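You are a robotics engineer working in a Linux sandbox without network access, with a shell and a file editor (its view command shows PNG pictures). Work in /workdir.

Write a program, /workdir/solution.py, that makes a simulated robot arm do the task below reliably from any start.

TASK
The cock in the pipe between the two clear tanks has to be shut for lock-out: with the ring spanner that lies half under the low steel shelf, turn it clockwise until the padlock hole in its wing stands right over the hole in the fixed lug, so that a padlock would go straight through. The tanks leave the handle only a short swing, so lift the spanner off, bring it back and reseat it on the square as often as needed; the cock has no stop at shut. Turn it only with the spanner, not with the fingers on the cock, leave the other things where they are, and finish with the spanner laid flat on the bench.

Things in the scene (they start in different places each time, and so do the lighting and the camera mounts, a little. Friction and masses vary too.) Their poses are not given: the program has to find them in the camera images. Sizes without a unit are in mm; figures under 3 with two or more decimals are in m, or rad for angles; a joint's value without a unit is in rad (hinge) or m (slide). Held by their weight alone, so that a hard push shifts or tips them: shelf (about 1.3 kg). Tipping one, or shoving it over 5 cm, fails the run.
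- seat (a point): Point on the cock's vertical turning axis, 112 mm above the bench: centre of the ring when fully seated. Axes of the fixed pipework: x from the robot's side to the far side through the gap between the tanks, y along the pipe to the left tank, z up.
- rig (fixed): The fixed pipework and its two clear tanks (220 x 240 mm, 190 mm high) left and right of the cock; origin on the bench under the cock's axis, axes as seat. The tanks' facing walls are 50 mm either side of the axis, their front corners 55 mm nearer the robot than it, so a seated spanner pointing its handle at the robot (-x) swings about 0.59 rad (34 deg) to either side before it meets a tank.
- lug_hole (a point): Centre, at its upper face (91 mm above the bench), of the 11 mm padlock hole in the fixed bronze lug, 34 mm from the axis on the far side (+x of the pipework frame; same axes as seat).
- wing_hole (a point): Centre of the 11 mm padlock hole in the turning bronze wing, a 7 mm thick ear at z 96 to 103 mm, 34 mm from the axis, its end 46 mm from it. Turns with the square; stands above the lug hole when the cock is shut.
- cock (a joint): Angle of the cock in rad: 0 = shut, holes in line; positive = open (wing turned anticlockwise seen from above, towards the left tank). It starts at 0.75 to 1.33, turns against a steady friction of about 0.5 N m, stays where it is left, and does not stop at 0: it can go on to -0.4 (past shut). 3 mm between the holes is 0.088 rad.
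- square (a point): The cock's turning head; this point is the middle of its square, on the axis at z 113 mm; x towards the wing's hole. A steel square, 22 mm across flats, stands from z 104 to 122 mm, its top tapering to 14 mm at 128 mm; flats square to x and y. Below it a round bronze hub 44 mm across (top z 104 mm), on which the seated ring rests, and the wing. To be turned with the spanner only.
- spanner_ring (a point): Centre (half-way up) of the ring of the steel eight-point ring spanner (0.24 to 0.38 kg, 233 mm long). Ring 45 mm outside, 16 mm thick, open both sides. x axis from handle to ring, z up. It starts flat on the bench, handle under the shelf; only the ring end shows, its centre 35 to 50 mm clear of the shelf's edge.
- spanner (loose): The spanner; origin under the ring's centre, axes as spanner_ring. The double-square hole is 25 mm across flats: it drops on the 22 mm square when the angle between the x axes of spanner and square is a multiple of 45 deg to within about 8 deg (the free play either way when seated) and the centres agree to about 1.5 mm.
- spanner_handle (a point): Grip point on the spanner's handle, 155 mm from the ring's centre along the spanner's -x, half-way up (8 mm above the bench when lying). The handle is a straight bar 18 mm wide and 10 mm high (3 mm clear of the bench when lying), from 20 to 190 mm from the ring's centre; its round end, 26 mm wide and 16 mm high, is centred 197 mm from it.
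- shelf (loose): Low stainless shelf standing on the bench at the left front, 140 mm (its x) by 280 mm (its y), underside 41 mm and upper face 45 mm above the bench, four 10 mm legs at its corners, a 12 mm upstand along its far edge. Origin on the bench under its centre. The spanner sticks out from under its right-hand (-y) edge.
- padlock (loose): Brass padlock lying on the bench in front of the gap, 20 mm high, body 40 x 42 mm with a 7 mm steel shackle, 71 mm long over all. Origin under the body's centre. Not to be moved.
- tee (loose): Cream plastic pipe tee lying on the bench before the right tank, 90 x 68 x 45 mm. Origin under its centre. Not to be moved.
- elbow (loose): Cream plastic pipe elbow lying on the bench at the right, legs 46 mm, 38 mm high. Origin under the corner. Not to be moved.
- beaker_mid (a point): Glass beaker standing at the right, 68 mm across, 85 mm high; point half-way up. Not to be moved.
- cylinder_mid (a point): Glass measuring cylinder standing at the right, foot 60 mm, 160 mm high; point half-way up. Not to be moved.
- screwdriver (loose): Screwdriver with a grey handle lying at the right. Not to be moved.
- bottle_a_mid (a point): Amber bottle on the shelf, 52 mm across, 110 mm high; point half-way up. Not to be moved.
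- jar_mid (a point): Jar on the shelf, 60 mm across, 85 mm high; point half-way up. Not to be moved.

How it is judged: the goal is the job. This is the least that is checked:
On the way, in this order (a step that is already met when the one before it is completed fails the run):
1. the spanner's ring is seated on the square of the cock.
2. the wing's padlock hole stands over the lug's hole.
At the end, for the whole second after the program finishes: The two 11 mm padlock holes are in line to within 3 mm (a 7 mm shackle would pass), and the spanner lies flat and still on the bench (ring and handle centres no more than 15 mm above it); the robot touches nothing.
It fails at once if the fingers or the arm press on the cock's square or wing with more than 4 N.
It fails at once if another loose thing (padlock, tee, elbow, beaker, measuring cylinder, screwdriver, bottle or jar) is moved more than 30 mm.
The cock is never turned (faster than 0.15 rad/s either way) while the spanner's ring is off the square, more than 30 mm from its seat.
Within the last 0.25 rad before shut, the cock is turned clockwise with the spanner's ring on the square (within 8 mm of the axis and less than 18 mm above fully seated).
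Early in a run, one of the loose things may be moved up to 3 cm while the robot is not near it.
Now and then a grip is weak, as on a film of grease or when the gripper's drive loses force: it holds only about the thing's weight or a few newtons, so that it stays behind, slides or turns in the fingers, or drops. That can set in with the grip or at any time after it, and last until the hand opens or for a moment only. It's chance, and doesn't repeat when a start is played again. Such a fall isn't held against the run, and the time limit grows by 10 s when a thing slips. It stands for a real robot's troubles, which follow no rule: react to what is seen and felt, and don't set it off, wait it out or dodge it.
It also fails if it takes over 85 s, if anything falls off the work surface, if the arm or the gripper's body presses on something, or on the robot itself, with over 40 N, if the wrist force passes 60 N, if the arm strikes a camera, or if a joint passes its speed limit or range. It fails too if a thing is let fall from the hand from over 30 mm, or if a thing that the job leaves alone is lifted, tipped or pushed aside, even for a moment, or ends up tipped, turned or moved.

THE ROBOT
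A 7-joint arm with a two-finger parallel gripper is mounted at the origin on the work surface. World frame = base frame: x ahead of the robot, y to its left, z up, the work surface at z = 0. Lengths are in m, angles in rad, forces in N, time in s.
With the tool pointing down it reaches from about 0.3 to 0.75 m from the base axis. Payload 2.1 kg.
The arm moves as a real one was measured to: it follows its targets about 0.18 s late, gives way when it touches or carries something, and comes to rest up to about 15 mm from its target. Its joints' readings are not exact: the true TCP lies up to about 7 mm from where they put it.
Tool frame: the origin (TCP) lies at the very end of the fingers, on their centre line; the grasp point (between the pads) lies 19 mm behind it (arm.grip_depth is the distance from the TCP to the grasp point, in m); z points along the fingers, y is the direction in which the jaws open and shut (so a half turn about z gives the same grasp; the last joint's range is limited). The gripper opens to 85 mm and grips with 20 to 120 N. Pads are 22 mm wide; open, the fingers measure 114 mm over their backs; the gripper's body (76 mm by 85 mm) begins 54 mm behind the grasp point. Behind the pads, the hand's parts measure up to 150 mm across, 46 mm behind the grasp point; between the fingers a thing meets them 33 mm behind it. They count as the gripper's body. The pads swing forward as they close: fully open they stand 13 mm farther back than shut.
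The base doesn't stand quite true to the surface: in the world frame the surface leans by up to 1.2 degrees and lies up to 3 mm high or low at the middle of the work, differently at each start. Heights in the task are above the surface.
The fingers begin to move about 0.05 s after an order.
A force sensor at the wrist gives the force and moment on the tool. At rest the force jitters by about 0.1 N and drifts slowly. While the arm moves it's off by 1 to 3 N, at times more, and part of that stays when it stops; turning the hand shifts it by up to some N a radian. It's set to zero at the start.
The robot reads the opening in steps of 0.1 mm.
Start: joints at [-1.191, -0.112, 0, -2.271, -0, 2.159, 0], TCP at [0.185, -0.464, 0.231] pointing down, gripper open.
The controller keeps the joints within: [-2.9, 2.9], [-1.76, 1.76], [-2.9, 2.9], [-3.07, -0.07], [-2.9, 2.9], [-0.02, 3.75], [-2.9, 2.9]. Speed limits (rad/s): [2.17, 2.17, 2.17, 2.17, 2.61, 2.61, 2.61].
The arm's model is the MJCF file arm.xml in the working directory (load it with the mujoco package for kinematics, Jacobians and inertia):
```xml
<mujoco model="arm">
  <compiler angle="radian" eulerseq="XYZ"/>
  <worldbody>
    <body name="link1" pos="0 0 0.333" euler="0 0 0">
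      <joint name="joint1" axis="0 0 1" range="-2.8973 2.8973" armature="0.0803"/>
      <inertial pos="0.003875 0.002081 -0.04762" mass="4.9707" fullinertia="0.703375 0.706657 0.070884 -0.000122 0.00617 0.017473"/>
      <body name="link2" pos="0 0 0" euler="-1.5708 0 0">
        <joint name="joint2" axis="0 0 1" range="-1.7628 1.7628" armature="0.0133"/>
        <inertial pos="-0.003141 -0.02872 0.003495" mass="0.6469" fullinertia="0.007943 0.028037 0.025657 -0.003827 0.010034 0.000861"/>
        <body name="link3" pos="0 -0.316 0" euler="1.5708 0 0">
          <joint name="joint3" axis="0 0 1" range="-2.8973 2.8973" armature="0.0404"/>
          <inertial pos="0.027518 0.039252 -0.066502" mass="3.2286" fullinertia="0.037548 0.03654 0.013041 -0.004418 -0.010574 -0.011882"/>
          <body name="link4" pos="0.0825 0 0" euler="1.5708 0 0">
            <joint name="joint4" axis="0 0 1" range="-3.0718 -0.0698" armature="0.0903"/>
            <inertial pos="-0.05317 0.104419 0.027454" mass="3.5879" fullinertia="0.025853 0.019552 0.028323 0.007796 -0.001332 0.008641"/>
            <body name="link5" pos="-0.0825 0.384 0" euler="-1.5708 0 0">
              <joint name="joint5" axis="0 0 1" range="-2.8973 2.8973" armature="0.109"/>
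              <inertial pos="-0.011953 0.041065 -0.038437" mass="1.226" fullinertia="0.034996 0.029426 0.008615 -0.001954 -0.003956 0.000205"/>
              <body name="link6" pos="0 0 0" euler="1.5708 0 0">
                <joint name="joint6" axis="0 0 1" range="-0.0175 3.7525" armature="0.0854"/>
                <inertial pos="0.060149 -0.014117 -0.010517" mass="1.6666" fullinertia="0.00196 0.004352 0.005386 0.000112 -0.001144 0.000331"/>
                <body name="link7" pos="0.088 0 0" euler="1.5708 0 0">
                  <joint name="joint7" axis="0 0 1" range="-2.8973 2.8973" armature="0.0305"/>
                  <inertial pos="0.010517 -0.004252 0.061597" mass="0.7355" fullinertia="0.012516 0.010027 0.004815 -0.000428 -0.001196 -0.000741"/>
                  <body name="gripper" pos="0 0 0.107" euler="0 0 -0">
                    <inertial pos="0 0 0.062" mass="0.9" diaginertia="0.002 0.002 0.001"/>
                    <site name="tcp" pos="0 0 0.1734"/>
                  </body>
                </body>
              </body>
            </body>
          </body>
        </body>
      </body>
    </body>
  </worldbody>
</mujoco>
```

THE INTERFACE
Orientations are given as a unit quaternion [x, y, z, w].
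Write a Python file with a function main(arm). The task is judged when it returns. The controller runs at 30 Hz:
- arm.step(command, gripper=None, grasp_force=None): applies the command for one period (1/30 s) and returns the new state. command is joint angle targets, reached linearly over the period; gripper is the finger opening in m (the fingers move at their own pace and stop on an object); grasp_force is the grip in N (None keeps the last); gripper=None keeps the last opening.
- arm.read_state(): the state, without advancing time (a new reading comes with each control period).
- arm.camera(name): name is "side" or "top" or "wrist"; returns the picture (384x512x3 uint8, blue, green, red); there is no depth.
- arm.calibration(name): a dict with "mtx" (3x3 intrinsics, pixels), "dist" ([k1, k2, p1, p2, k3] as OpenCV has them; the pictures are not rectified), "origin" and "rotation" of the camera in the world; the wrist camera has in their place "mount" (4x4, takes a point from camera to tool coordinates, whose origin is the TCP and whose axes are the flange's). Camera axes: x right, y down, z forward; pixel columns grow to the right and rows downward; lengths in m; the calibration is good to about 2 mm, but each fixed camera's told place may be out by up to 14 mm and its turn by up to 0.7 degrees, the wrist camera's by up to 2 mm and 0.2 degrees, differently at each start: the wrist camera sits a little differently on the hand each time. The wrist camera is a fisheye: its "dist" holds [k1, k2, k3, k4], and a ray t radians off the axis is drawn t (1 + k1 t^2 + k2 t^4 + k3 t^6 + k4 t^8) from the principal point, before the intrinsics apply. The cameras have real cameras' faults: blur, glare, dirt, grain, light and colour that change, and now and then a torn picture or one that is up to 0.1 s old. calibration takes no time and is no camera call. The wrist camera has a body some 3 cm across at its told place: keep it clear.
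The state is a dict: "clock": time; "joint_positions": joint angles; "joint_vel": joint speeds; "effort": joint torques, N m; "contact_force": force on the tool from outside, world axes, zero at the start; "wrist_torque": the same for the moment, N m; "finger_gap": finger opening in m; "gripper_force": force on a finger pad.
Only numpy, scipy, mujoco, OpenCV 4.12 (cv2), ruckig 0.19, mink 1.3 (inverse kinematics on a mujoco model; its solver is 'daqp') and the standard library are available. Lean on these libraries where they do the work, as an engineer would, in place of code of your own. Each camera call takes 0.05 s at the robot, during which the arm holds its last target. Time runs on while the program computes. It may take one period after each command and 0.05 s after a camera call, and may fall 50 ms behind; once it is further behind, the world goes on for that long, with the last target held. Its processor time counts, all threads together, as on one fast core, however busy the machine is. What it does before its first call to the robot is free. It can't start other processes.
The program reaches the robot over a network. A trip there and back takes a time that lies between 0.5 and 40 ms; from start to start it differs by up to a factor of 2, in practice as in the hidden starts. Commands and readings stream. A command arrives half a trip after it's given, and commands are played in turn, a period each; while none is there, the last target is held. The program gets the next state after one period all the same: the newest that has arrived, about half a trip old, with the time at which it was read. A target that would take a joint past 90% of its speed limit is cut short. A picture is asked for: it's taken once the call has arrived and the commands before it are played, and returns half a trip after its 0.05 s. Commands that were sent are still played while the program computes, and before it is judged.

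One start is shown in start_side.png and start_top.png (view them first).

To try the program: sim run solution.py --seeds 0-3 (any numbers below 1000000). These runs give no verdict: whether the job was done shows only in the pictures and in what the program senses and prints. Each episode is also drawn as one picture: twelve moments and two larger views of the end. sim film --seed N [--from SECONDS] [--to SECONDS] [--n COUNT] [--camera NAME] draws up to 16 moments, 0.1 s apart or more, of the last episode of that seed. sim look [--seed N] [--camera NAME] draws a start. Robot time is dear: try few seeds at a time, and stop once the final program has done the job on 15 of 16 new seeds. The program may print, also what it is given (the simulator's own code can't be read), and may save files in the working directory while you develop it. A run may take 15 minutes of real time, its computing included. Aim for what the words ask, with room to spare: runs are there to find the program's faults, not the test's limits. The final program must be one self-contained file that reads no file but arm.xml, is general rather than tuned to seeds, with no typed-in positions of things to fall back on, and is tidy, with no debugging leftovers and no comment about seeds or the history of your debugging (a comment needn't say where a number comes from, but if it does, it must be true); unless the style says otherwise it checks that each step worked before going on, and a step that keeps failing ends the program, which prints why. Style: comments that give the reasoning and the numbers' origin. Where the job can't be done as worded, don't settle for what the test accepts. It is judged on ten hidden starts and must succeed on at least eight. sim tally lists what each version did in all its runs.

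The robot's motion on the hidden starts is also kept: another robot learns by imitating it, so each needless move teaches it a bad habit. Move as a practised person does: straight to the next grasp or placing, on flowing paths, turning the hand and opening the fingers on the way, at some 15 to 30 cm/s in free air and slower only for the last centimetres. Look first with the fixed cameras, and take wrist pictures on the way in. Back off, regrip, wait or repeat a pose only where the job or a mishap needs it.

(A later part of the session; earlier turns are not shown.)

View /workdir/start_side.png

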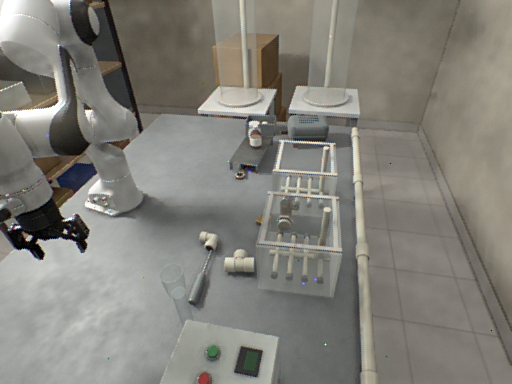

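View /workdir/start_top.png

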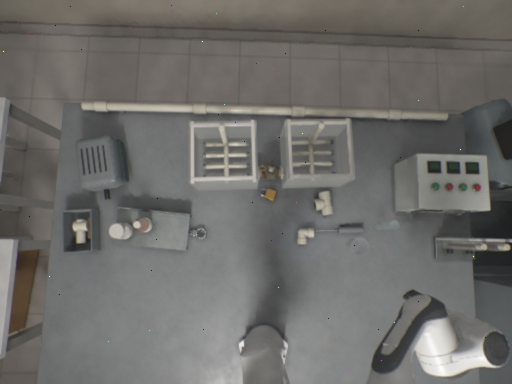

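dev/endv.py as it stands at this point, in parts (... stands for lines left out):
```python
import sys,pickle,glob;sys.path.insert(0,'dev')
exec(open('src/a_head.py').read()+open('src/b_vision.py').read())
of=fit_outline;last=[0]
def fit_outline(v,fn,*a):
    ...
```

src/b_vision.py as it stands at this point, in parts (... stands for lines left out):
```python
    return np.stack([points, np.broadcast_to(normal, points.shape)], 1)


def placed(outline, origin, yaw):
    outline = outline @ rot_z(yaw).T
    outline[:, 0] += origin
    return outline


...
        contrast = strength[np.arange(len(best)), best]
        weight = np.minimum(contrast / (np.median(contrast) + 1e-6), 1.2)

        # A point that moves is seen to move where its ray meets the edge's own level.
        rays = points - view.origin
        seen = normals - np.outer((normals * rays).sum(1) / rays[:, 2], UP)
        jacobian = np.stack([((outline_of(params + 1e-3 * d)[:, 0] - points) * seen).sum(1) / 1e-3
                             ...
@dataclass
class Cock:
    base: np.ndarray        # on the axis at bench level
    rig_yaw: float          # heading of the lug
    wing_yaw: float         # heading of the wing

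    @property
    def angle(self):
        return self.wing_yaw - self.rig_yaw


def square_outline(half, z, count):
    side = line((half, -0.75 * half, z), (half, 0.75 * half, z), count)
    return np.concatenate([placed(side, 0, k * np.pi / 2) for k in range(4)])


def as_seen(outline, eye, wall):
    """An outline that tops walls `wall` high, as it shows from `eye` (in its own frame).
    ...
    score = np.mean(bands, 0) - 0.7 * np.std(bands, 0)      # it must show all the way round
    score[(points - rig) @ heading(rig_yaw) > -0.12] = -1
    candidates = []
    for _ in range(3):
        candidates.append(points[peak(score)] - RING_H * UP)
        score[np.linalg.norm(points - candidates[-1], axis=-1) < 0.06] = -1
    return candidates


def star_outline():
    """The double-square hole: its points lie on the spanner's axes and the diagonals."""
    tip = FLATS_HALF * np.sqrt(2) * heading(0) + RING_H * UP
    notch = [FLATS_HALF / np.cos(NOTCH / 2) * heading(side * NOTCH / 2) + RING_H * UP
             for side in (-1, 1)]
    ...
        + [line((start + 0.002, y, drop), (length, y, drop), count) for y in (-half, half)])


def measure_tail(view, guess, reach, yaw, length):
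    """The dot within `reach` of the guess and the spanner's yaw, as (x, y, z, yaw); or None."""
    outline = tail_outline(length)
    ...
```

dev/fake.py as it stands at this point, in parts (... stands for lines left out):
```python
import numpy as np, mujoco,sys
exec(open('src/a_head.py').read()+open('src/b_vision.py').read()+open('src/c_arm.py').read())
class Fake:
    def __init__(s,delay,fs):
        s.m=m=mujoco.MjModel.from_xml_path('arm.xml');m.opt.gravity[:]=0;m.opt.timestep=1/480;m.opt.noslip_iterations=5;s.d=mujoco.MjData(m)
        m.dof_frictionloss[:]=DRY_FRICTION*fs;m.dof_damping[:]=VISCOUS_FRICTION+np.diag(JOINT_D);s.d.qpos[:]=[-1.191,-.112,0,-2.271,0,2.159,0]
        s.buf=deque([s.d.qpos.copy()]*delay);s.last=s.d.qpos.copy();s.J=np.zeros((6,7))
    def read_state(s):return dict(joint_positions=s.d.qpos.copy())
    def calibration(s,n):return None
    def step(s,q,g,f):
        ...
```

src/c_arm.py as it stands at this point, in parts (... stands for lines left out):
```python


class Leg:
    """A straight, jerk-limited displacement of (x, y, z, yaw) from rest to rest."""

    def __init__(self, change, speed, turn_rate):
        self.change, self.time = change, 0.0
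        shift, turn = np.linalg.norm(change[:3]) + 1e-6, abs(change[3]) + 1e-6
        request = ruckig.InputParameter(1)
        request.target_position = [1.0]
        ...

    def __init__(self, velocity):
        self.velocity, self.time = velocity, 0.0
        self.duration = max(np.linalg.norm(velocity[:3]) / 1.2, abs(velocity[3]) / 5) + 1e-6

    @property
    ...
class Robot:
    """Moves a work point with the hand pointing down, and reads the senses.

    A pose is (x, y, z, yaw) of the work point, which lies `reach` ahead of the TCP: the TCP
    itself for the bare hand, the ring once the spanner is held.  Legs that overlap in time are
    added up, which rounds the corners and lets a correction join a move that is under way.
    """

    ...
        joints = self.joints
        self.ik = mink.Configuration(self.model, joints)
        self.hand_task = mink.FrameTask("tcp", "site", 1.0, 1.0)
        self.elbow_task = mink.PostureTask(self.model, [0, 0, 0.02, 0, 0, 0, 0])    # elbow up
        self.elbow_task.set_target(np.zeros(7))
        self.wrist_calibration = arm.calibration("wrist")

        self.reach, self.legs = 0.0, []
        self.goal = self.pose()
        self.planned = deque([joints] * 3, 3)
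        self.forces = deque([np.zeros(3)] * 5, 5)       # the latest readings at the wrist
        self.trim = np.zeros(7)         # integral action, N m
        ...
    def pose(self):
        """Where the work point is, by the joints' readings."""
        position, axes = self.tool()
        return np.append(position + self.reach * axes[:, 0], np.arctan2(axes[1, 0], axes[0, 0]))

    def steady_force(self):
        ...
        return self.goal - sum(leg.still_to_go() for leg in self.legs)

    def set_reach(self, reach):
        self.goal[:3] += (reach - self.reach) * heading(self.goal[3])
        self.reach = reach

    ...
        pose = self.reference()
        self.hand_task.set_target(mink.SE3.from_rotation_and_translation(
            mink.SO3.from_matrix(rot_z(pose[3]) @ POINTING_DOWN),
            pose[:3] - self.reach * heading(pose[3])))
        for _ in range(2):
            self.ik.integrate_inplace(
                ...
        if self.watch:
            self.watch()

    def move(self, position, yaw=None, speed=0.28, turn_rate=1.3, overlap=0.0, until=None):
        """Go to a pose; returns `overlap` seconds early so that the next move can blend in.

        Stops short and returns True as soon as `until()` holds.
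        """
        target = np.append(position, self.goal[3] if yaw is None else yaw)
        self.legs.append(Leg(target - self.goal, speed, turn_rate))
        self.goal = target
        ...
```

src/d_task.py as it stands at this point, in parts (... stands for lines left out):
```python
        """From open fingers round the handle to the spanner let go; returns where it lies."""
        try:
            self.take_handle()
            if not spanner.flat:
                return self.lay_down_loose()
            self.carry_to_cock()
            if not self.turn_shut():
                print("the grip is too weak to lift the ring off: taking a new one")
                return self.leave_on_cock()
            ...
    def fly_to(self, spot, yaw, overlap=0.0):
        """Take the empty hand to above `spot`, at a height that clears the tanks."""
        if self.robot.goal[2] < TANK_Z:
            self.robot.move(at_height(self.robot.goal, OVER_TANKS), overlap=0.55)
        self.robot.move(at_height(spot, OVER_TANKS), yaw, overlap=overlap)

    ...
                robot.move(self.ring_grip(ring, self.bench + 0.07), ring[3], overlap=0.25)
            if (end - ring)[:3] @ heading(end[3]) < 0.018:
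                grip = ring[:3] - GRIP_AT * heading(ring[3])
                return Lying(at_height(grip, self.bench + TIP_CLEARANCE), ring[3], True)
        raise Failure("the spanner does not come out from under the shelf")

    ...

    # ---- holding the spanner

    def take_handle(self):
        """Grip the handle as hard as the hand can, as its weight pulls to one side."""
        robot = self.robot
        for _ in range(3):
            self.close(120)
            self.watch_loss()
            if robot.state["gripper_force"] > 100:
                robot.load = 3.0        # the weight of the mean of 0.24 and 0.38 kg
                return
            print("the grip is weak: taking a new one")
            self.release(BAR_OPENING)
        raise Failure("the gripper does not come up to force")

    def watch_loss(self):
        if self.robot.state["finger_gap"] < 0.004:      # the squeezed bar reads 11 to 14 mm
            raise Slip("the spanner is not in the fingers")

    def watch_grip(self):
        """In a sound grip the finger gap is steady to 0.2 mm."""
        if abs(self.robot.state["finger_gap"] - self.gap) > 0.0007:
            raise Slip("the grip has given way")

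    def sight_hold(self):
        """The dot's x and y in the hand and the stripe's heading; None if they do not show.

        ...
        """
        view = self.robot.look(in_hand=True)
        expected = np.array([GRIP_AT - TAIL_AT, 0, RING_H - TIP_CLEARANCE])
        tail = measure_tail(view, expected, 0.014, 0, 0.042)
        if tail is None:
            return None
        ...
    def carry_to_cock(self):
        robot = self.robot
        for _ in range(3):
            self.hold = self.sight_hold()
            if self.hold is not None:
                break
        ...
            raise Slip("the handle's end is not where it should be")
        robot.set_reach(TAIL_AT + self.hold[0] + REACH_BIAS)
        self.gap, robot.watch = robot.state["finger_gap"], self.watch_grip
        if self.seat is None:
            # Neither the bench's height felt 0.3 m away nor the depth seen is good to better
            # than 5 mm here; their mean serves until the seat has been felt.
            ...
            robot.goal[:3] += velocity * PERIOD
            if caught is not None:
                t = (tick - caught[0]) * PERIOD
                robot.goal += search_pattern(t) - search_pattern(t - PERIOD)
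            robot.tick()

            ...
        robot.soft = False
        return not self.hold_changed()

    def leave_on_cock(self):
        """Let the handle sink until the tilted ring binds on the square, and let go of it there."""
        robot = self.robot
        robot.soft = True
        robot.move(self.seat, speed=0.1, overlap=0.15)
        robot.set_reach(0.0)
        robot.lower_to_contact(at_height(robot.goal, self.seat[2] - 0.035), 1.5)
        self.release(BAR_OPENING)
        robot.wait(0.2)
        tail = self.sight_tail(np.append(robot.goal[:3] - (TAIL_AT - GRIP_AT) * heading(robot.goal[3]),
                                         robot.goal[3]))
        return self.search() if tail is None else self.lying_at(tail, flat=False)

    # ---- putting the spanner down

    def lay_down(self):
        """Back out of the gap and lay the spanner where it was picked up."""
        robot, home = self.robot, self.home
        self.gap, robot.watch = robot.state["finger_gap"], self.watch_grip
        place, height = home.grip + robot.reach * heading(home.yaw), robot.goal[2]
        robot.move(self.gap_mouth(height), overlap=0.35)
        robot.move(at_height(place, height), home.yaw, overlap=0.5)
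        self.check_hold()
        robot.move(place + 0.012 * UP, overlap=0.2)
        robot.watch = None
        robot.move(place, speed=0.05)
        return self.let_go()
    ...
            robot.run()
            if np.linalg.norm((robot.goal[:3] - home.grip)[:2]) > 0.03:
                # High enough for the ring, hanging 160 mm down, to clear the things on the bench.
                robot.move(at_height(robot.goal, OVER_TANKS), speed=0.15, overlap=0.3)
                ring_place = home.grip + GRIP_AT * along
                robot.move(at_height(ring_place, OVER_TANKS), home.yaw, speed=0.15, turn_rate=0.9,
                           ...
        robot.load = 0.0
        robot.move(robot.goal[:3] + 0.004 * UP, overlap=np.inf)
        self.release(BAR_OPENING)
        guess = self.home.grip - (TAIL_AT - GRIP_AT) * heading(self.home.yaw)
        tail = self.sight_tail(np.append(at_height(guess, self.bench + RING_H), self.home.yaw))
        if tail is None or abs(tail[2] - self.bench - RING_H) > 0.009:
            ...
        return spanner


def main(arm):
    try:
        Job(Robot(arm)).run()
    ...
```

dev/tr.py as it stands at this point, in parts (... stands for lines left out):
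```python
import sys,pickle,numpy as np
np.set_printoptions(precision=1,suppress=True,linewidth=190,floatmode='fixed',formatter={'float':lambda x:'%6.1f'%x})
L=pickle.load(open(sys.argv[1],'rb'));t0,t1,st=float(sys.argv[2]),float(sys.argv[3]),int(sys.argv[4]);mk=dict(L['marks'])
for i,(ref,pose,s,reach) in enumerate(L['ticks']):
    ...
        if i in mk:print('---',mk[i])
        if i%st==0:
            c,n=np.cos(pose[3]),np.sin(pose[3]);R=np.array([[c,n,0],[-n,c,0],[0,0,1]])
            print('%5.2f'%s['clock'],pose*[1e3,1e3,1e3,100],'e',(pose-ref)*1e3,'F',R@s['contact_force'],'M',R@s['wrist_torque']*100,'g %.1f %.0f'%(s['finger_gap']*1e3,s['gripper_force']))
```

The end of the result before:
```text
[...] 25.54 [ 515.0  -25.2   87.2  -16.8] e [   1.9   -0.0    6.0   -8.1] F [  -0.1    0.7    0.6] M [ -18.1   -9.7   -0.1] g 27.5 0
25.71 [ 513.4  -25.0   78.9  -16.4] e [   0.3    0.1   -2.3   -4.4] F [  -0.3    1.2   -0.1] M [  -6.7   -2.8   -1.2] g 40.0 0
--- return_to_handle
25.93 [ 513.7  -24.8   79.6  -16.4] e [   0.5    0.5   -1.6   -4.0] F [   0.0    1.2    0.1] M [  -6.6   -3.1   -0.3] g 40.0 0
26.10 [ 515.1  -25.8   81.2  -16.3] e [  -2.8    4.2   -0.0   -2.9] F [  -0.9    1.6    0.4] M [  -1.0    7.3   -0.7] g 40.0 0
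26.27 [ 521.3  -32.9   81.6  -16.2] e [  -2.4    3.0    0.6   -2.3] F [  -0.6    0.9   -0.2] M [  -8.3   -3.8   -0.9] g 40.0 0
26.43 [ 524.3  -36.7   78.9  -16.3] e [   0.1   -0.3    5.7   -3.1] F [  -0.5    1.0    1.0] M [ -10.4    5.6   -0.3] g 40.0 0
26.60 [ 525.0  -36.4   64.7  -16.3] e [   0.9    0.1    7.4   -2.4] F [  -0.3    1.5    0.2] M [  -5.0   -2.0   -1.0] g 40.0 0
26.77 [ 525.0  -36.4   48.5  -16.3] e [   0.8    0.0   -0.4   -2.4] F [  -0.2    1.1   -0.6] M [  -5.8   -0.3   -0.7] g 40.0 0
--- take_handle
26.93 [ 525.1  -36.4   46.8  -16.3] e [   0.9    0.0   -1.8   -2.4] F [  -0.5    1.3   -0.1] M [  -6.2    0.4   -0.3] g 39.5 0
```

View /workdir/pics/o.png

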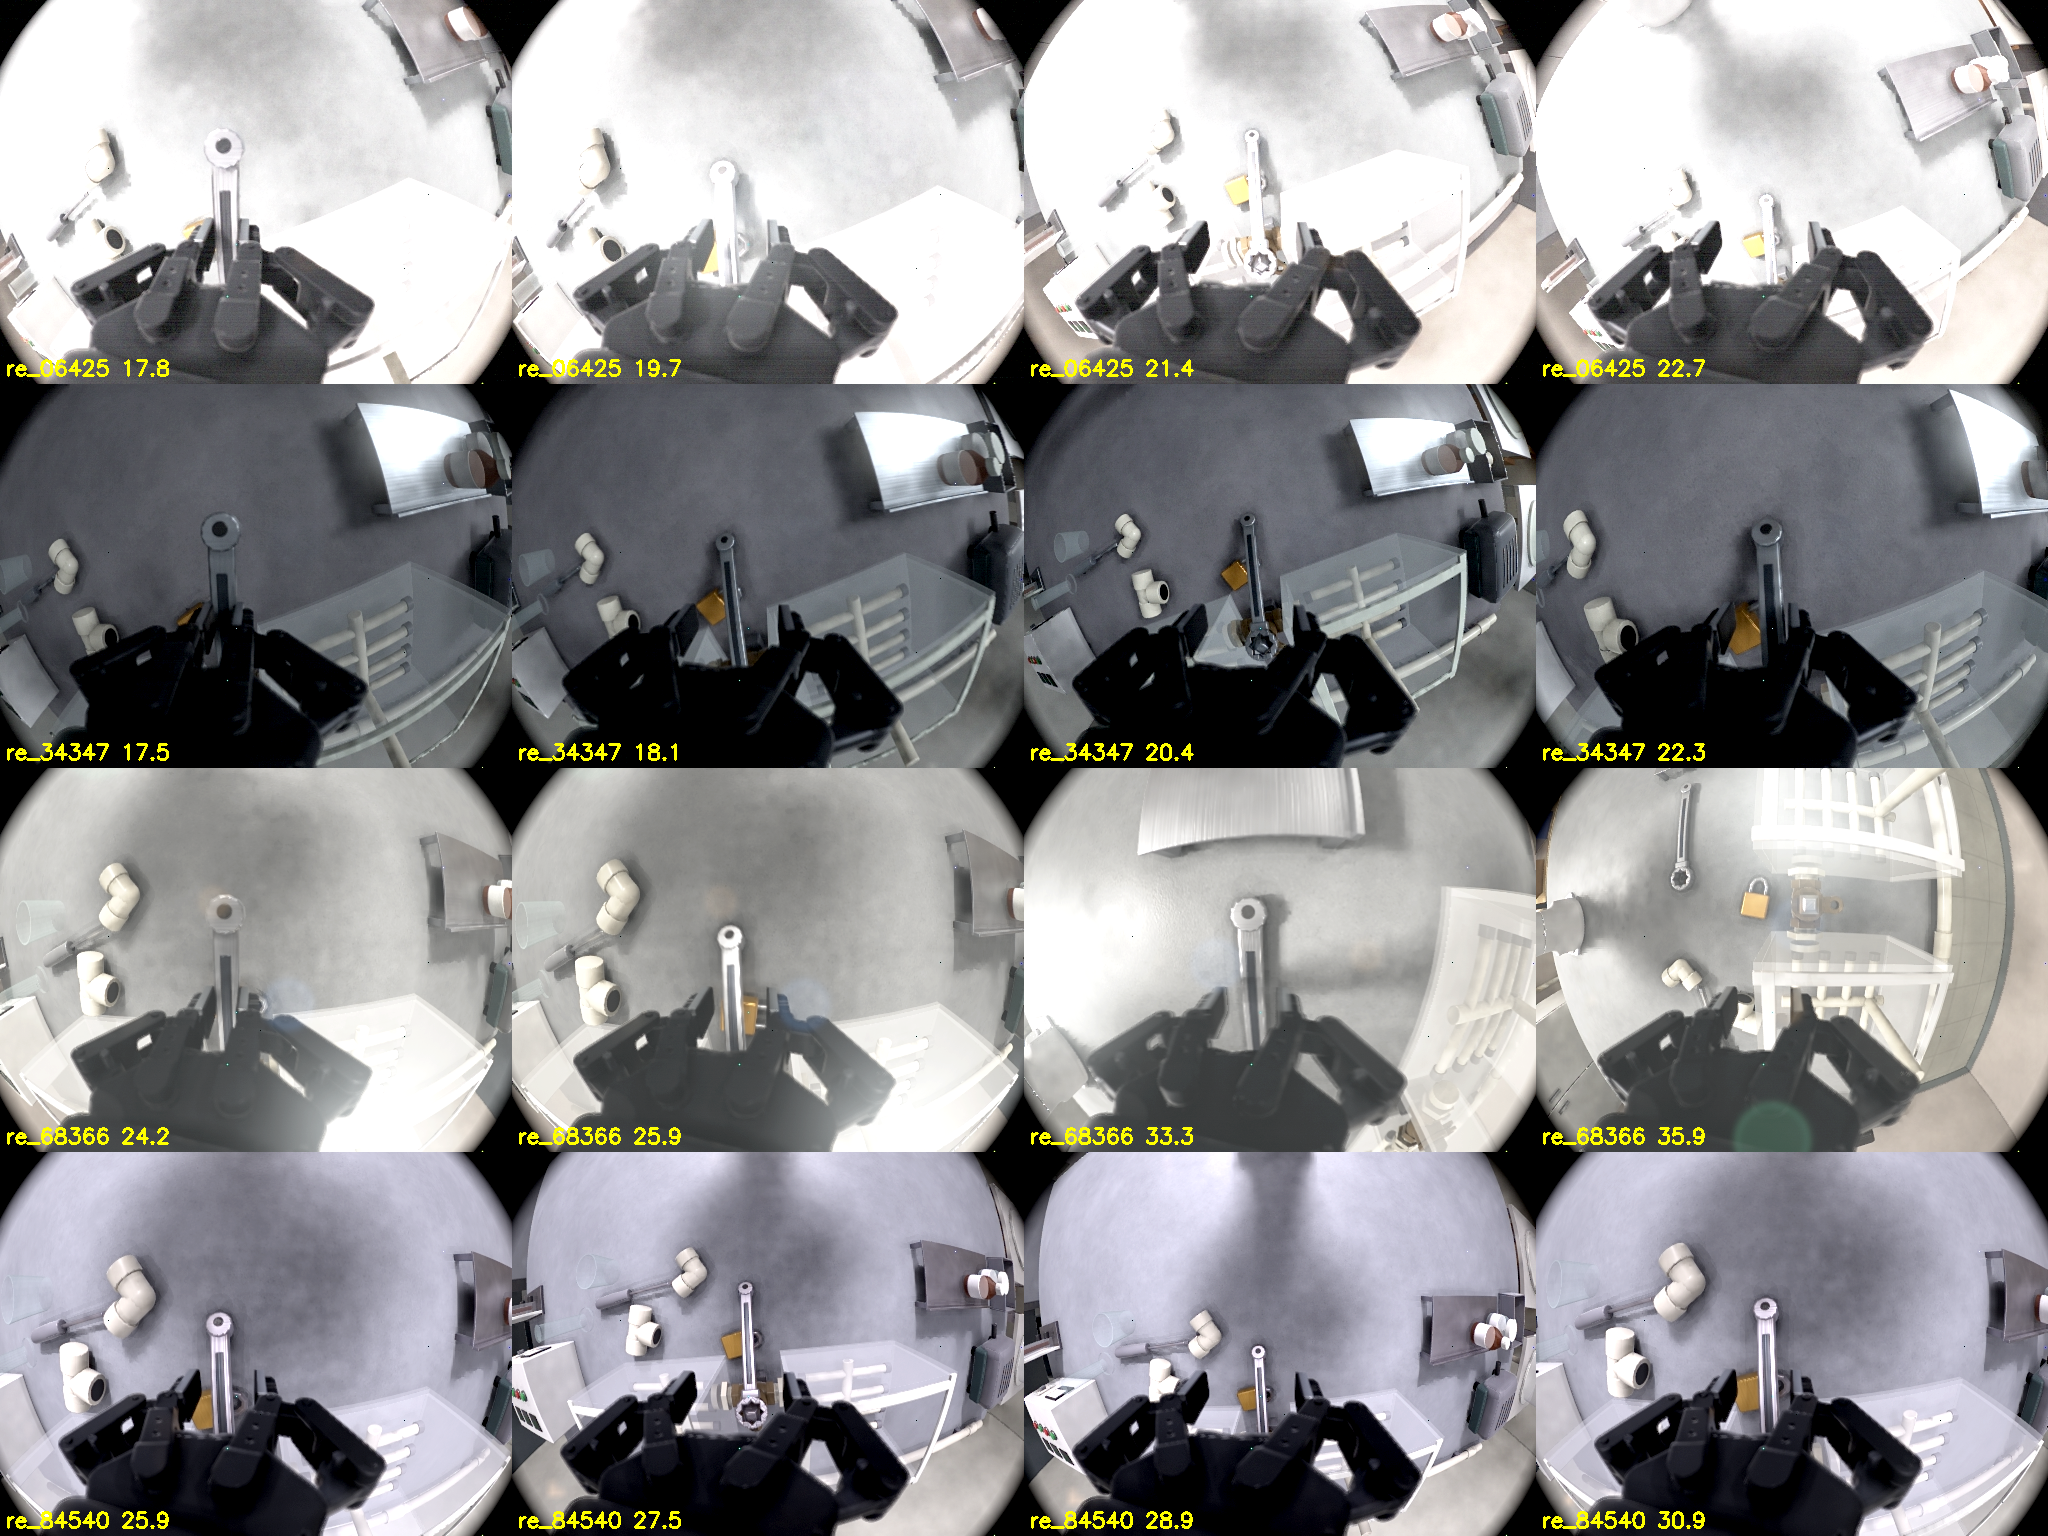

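```bash
cd /workdir; python - <<'E'
def edit(path):
    global s,P
    P=path;s=open(path).read()
def save():open(P,'w').write(s)
def between(a,b,new):
    global s
    i=s.index(a);j=s.index(b,i) if b else len(s);s=s[:i]+new+s[j:]
def rep(a,b):
    global s
    assert a in s,a
    s=s.replace(a,b)
edit('src/a_head.py')
between("def rot_z","def wrap",'''def attitude(yaw, pitch=0.0):
    """Axes with x at that heading, raised by `pitch`, and y level."""
    c, s, cp, sp = np.cos(yaw), np.sin(yaw), np.cos(pitch), np.sin(pitch)
    return np.array([[c * cp, -s, -c * sp], [s * cp, c, -s * sp], [sp, 0, cp]])


def heading(yaw, pitch=0.0):
    return attitude(yaw, pitch)[:, 0]


''');save()
edit('src/b_vision.py');s=s.replace('rot_z(','attitude(')
rep('''def placed(outline, origin, yaw):
    outline = outline @ attitude(yaw).T
    outline[:, 0] += origin
''','''def placed(outline, origin, yaw, pitch=0.0):
    outline = outline @ attitude(yaw, pitch).T
    outline[:, 0] += origin
''')
rep('''        # A point that moves is seen to move where its ray meets the edge's own level.
''','''        # A point that moves is seen to move where its ray meets the edge's own level.
''')
between("def measure_tail",None,'''def measure_tail(view, guess, reach, yaw):
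    """The dot within `reach` of the guess and the spanner's yaw, as (x, y, z, yaw); or None."""
    outline = tail_outline(0.042)       # the fingers hide the stripe from there on
    _, centre, _ = EdgeSearch(view, guess, 0, reach, 0.047).best([placed(outline, 0, yaw)])
    params, share = fit_outline(view, lambda p: placed(outline, p[:3], p[3]), [*centre, yaw],
                                [0.01, 0.01, 0.02, 0.05], (0.002, 0.0015, 0.001, 0.001))
    return params if share > 0.7 else None      # so plain a pattern is found nearly whole


def find_handle(view, centre):
    """Search 0.2 m round `centre` for the handle: its end and heading as seen on the bench."""
    end = np.concatenate([arc((0, 0, 0), TAIL_R, 24), arc((0, 0, 0), 0.0047, 16)])
    handle = np.concatenate([end, tail_outline(0.11)] + [
        line((0.015, y, -0.003), (0.11, y, -0.003), 20) for y in (-BAR_HALF, BAR_HALF)])
    yaws = np.arange(-np.pi, np.pi, 0.03)
    handles, matches = [placed(handle, 0, yaw) for yaw in yaws], []
    search = EdgeSearch(view, centre + RING_H * UP, 0, 0.2, 0.015, 0.0015)
    score = search.score(end)
    for _ in range(8):
        spot = search.points[peak(score)]
        score[np.linalg.norm(search.points - spot, axis=-1) < 0.015] = -1
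        matches.append(EdgeSearch(view, spot, 0, 0.002, 0.115, 0.0015).best(handles))
    k, dot, _ = max(matches, key=lambda match: match[2])
    return dot, yaws[k]


def find_spanner(view, centre):
    """A fallen spanner as (x, y, z of the dot, yaw, pitch), or None.

    One picture shows only the plane in which the spanner lies.  Within it, the spanner either
    has its end on the bench and its ring on something, or hangs by its ring from the cock.
    Each such pose is fitted; the ring's place and apparent size tell which is right.
    """
    seen_dot, seen_yaw = find_handle(view, centre)
    ray = seen_dot - view.origin
    plane = np.cross(ray, heading(seen_yaw))
    poses = [(0.0, pitch) for pitch in np.arange(0, 0.65, 0.08)]
    poses += [(rise, np.arcsin((HUB_Z + 0.005 - rise) / TAIL_AT)) for rise in np.arange(0.015, 0.1, 0.012)]
    outline = np.concatenate([tail_outline(0.14), placed(RING_OUTLINE, (TAIL_AT, 0, -RING_H), 0)])
    fits = []
    for rise, pitch in poses:
        yaws = seen_yaw + np.linspace(-0.6, 0.6, 121)
        yaw = min(yaws, key=lambda yaw: abs(heading(yaw, pitch) @ plane))
        fits.append(fit_outline(view, lambda p: placed(outline, p[:3], p[3], p[4]),
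                                [*(seen_dot + ray * rise / ray[2]), yaw, pitch],
                                [0.003, 0.003, 0.002, 0.03, 0.06], (0.004, 0.003, 0.002, 0.001, 0.001)))
    params, share = max(fits, key=lambda fit: fit[1])
    return params if share > GOOD_FIT else None
''');save()
edit('src/c_arm.py');s=s.replace('rot_z(','attitude(')
rep("of (x, y, z, yaw) from rest","of a pose from rest")
rep("abs(change[3]) + 1e-6","np.linalg.norm(change[3:]) + 1e-6")
rep("abs(velocity[3]) / 5","np.linalg.norm(velocity[3:]) / 5")
rep("A pose is (x, y, z, yaw) of the work point, which lies `reach` ahead of the TCP: the TCP\n    itself for the bare hand, the ring once the spanner is held.  Legs that overlap in time are\n    added up, which rounds the corners and lets a correction join a move that is under way.","A pose is (x, y, z, yaw, pitch) of the work point, which lies `reach` ahead of the TCP: the\n    TCP itself for the bare hand, the ring once the spanner is held.  Legs that overlap in time\n    are added up, which rounds the corners and lets a correction join a move under way.")
rep('''        self.elbow_task = mink.PostureTask(self.model, [0, 0, 0.02, 0, 0, 0, 0])    # elbow up
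''','''        # Elbow up and forearm unrolled; with the hand pitched they share the sideways tilt.
        self.elbow_task = mink.PostureTask(self.model, [0, 0, 0.004, 0, 0.004, 0, 0])
''')
rep('''        return np.append(position + self.reach * axes[:, 0], np.arctan2(axes[1, 0], axes[0, 0]))''','''        x, y, z = axes[:, 0]
        return np.append(position + self.reach * axes[:, 0], [np.arctan2(y, x), np.arcsin(z)])''')
rep("heading(self.goal[3])","heading(*self.goal[3:])");rep("attitude(pose[3])","attitude(*pose[3:])");rep("heading(pose[3])","heading(*pose[3:])")
rep("def move(self, position, yaw=None, speed","def move(self, position, yaw=None, pitch=None, speed")
rep("target = np.append(position, self.goal[3] if yaw is None else yaw)","target = np.append(position, [self.goal[3] if yaw is None else yaw,\n                                      self.goal[4] if pitch is None else pitch])")
rep("        self.goal = self.pose()\n","        self.goal = self.pose() * (1, 1, 1, 1, 0)\n")
save()
edit('src/d_task.py')
rep("robot.goal += search_pattern","robot.goal[:4] += search_pattern")
rep('''    yaw: float
    flat: bool              # known to lie flat on the bench
''','''    yaw: float
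    pitch: float = 0.0      # more than 0 if its ring rests on something

    @classmethod
    def by_dot(cls, dot, yaw, pitch=0.0):
        offset = (TAIL_AT - GRIP_AT, 0, TIP_CLEARANCE - RING_H)
        return cls(dot + attitude(yaw, pitch) @ offset, yaw, pitch)

    @property
    def flat(self):
        return self.pitch == 0
''')
rep("ring[3], True)","ring[3])")
rep('''            if not spanner.flat:
                return self.lay_down_loose()
''','''            if not spanner.flat:
                self.raise_level()
                return self.lay_down()
''')
rep("measure_tail(view, expected, 0.014, 0, 0.042)","measure_tail(view, expected, 0.014, 0)")
between("    def take_handle","    def watch_loss",'''    def take_handle(self):
        """Grip the handle as hard as the hand can, and see where it sits in the fingers."""
        robot = self.robot
        for _ in range(3):
            self.close(120)
            self.watch_loss()
            if robot.state["gripper_force"] > 100:
                break
            print("the grip is weak: taking a new one")
            self.release(BAR_OPENING)
        else:
            raise Failure("the gripper does not come up to force")
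        robot.load = 3.0            # the weight of the mean of 0.24 and 0.38 kg
        for _ in range(3):
            self.hold = self.sight_hold()
            if self.hold is not None:
                break
        else:
            raise Slip("the handle's end is not where it should be")
        robot.set_reach(TAIL_AT + self.hold[0] + REACH_BIAS)
        self.gap, robot.watch = robot.state["finger_gap"], self.watch_grip

''')
between("        for _ in range(3):\n            self.hold = self.sight_hold()\n            if self.hold is not None:\n                break\n        else:\n            raise Slip(\"the handle's end is not where it should be\")\n        robot.set_reach(TAIL_AT + self.hold[0] + REACH_BIAS)\n        self.gap, robot.watch = robot.state[\"finger_gap\"], self.watch_grip\n        if self.seat is None","        if self.seat is None","")
between("    def leave_on_cock","    # ---- putting",'''    def leave_on_cock(self):
        """Let go with the ring on the square, having first let the handle's end down to the bench.

        Let go level, the spanner would tip there by itself.  It tips about the hub's rim, and
        its end, 188 mm from that and 104 mm up, reaches the bench at 0.59 rad.
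        """
        robot = self.robot
        robot.soft = True
        robot.move(self.seat, speed=0.1, overlap=0.15)
        robot.set_reach(robot.reach - HUB_R)
        robot.move(robot.goal[:3], pitch=0.62, turn_rate=0.45,
                   until=lambda: robot.goal[4] > 0 and robot.steady_force()[2] > 4)
        self.release(BAR_OPENING)
        return Lying(robot.goal[:3], *robot.goal[3:])

    def raise_level(self):
        """Lift a leaning spanner's ring clear of what it rests on, then level the spanner."""
        robot = self.robot
        robot.soft = True
        robot.move(at_height(robot.goal, self.seat[2] + HOVER + 0.01), speed=0.1, overlap=0.1)
        robot.soft = False
        robot.move(robot.goal[:3], pitch=0.0, turn_rate=0.8, overlap=0.1)
        self.check_hold()

''')
rep("until=lambda: robot.goal[4] > 0 and robot.steady_force()","until=lambda: robot.steady_force()")
rep("        robot.move(self.gap_mouth(height), overlap=0.35)\n","        if np.linalg.norm((robot.goal[:3] - self.cock.base)[:2]) < 0.09:\n            robot.move(self.gap_mouth(height), overlap=0.35)\n")
rep("robot.move(at_height(robot.goal, OVER_TANKS), speed=0.15, overlap=0.3)","robot.move(at_height(robot.goal, OVER_TANKS), pitch=0.0, speed=0.15, overlap=0.3)")
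rep("self.robot.move(at_height(self.robot.goal, OVER_TANKS), overlap=0.55)","self.robot.move(at_height(self.robot.goal, OVER_TANKS), pitch=0.0, overlap=0.55)")
between("        guess = self.home.grip - (TAIL_AT","def main(arm)",'''        return self.sight_flat(self.home) or self.search()

    def sight_flat(self, guess):
        """The spanner if its end shows about where expected, at the height of a flat one."""
        dot = at_height(guess.grip - (TAIL_AT - GRIP_AT) * heading(guess.yaw), self.bench + RING_H)
        for _ in range(2):
            tail = measure_tail(self.robot.look(), dot, 0.025, guess.yaw)
            if tail is not None and abs(tail[2] - dot[2]) < 0.012:
                return Lying.by_dot(at_height(tail, dot[2]), tail[3])
        return None

    def search(self):
        """Find a spanner that has fallen, looking down from above where it was lost."""
        robot = self.robot
        self.release(0.085)
        centre, yaw = at_height(robot.goal, self.bench), robot.goal[3]
        for ahead in (0.05, -0.05):
            spot = centre + ahead * heading(yaw)
            self.fly_to(spot, yaw)
            robot.wait(0.15)
            found = find_spanner(robot.look(), spot - 0.09 * heading(yaw))
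            if found is not None:
                pitch = found[4] if found[4] > 0.07 else 0.0        # the fit is good to about 0.04
                return Lying.by_dot(found[:3], wrap(found[3]), pitch)
        raise Failure("the fallen spanner is not to be seen")

    def return_to_handle(self, spanner):
        """Bring the open fingers round the handle again."""
        robot = self.robot
        robot.opening = BAR_OPENING
        up = attitude(spanner.yaw, spanner.pitch)[:, 2]
        if robot.goal[2] > TANK_Z:
            self.fly_to(spanner.grip + 0.05 * up, spanner.yaw, overlap=0.3)
            robot.move(spanner.grip + 0.05 * up, pitch=spanner.pitch)
            if spanner.flat:
                spanner = self.sight_flat(spanner) or spanner
        if not spanner.flat:        # nothing to feel for: go 4 mm deeper to be sure of the bar
            robot.move(spanner.grip - 0.004 * up, speed=0.08)
            robot.wait(0.15)
            return spanner
        if np.linalg.norm((robot.goal[:3] - spanner.grip)[:2]) > 0.005:     # shift over the bar
            clear = max(robot.goal[2], self.bench + 0.025)
            robot.move(at_height(robot.goal, clear), overlap=0.15)
            robot.move(at_height(spanner.grip, clear), spanner.yaw, overlap=0.15)
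        robot.move(at_height(spanner.grip, min(robot.goal[2], self.bench + 0.012)), spanner.yaw,
                   overlap=0.15)
        self.feel_bench()
        robot.move(at_height(robot.goal, robot.pose()[2] + pad_setback(BAR_OPENING) + TIP_CLEARANCE))
        robot.wait(0.15)
        return spanner


''');save()
E
sed -i 's/rot_z/attitude/g' dev/endv.py dev/fake.py; sed -i 's/pose\*\[1e3,1e3,1e3,100\]/pose*[1e3,1e3,1e3,100,100][:len(pose)]/' dev/tr.py
cat > dev/t9.py <<'E'
import sys,pickle,glob,time;sys.path.insert(0,'dev')
exec(open('dev/fake.py').read().split('np.set_printoptions')[0].replace("dict(joint_positions=s.d.qpos.copy())","dict(joint_positions=s.d.qpos.copy(),contact_force=np.zeros(3))"))
np.set_printoptions(precision=3,suppress=True,linewidth=170)
for c,y in (((.69,.09),-.45),((.63,-.07),.5),((.63,.09),-.5),((.66,0),-.1)):
    r=Robot(Fake(28,1));r.set_reach(.115);r.move((*c,.11),y);Q=[];E=[];r.watch=lambda:(Q.append(r.ik.q),E.append(r.pose()-r.reference()));r.move((*c,.11),pitch=.62,turn_rate=.8);q=Q[-1];r.move((*c,.11),pitch=0,turn_rate=.8)
    print(q,abs(np.diff(Q,axis=0)).max(0)*30,abs(np.array(E)).max(0))
of=fit_outline;S=[]
def fit_outline(*a):
    r=of(*a);S.append(r[1]);return r
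for f in sorted(glob.glob('data/r[de]_*')):
    L=pickle.load(open(f,'rb'));ms=[n for n,t in L['marks'] if t=='search']
    for n,im,R,o,s in L['looks']:
        if ms and n>ms[0] and o[2]>.33 and n<ms[0]+130:
            S.clear();t=time.time();print(f,round(s['clock'],1),find_spanner(View(im,L['cal'],R,o),o*(1,1,0)+(0,0,.004)),np.round(S,2),round(time.time()-t,2))
E
OMP_NUM_THREADS=1 python dev/t9.py; grep -n "self.hold = self.sight_hold" src/d_task.py
```

```text
[ 1.238  0.707 -0.877 -2.339  0.065  3.185  0.976] [2.995 1.322 2.793 0.592 2.776 1.268 1.461] [0.005 0.019 0.008 0.013 0.063]
[-1.421  0.675  0.977 -2.519 -0.155  3.227 -0.987] [ 7.83   3.235  6.685  1.323 14.464  2.951 10.673] [0.017 0.031 0.039 0.054 0.094]
[ 1.461  0.689 -0.989 -2.495  0.121  3.189  1.052] [ 6.969  3.269  6.431  1.174 14.189  2.403 10.277] [0.012 0.038 0.029 0.053 0.089]
[ 0.223  0.413 -0.132 -2.599  0.159  3.622  0.054] [1.614 0.563 1.491 0.716 1.683 1.605 1.186] [0.001 0.007 0.003 0.009 0.055]
data/rd_34347.pkl 22.8 [ 0.402  0.263  0.024 -1.531 -0.02 ] [0.72 0.72 0.54 0.59 0.54 0.53 0.5  0.5  0.49 0.52 0.46 0.42 0.29 0.27 0.31 0.28 0.26] 1.04
data/rd_84540.pkl 14.7 [ 0.325 -0.     0.019 -0.255 -0.018] [0.86 0.67 0.61 0.58 0.54 0.55 0.54 0.57 0.51 0.57 0.44 0.44 0.34 0.31 0.28 0.28 0.31] 0.64
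data/re_06425.pkl 21.4 None [0.27 0.28 0.27 0.3  0.31 0.29 0.27 0.43 0.43 0.43 0.33 0.38 0.34 0.38 0.33 0.33 0.42] 0.63
data/re_06425.pkl 22.7 None [0.38 0.44 0.44 0.46 0.37 0.41 0.43 0.38 0.48 0.41 0.43 0.43 0.38 0.45 0.44 0.43 0.36] 0.64
data/re_34347.pkl 20.4 [ 0.491  0.091  0.027 -0.125  0.523] [0.48 0.55 0.54 0.59 0.63 0.63 0.65 0.9  0.88 0.92 0.59 0.55 0.54 0.51 0.41 0.39 0.32] 0.62
data/re_84540.pkl 27.5 [ 0.462 -0.059  0.021  0.006  0.557] [0.38 0.4  0.41 0.46 0.46 0.8  0.81 0.81 0.81 0.81 0.57 0.57 0.59 0.59 0.59 0.6  0.54] 0.63
data/re_84540.pkl 28.9 [ 0.428 -0.047  0.116 -0.049  0.071] [0.49 0.38 0.4  0.41 0.39 0.4  0.43 0.43 0.5  0.46 0.44 0.41 0.48 0.49 0.48 0.51 0.6 ] 0.62
265:            self.hold = self.sight_hold()
```

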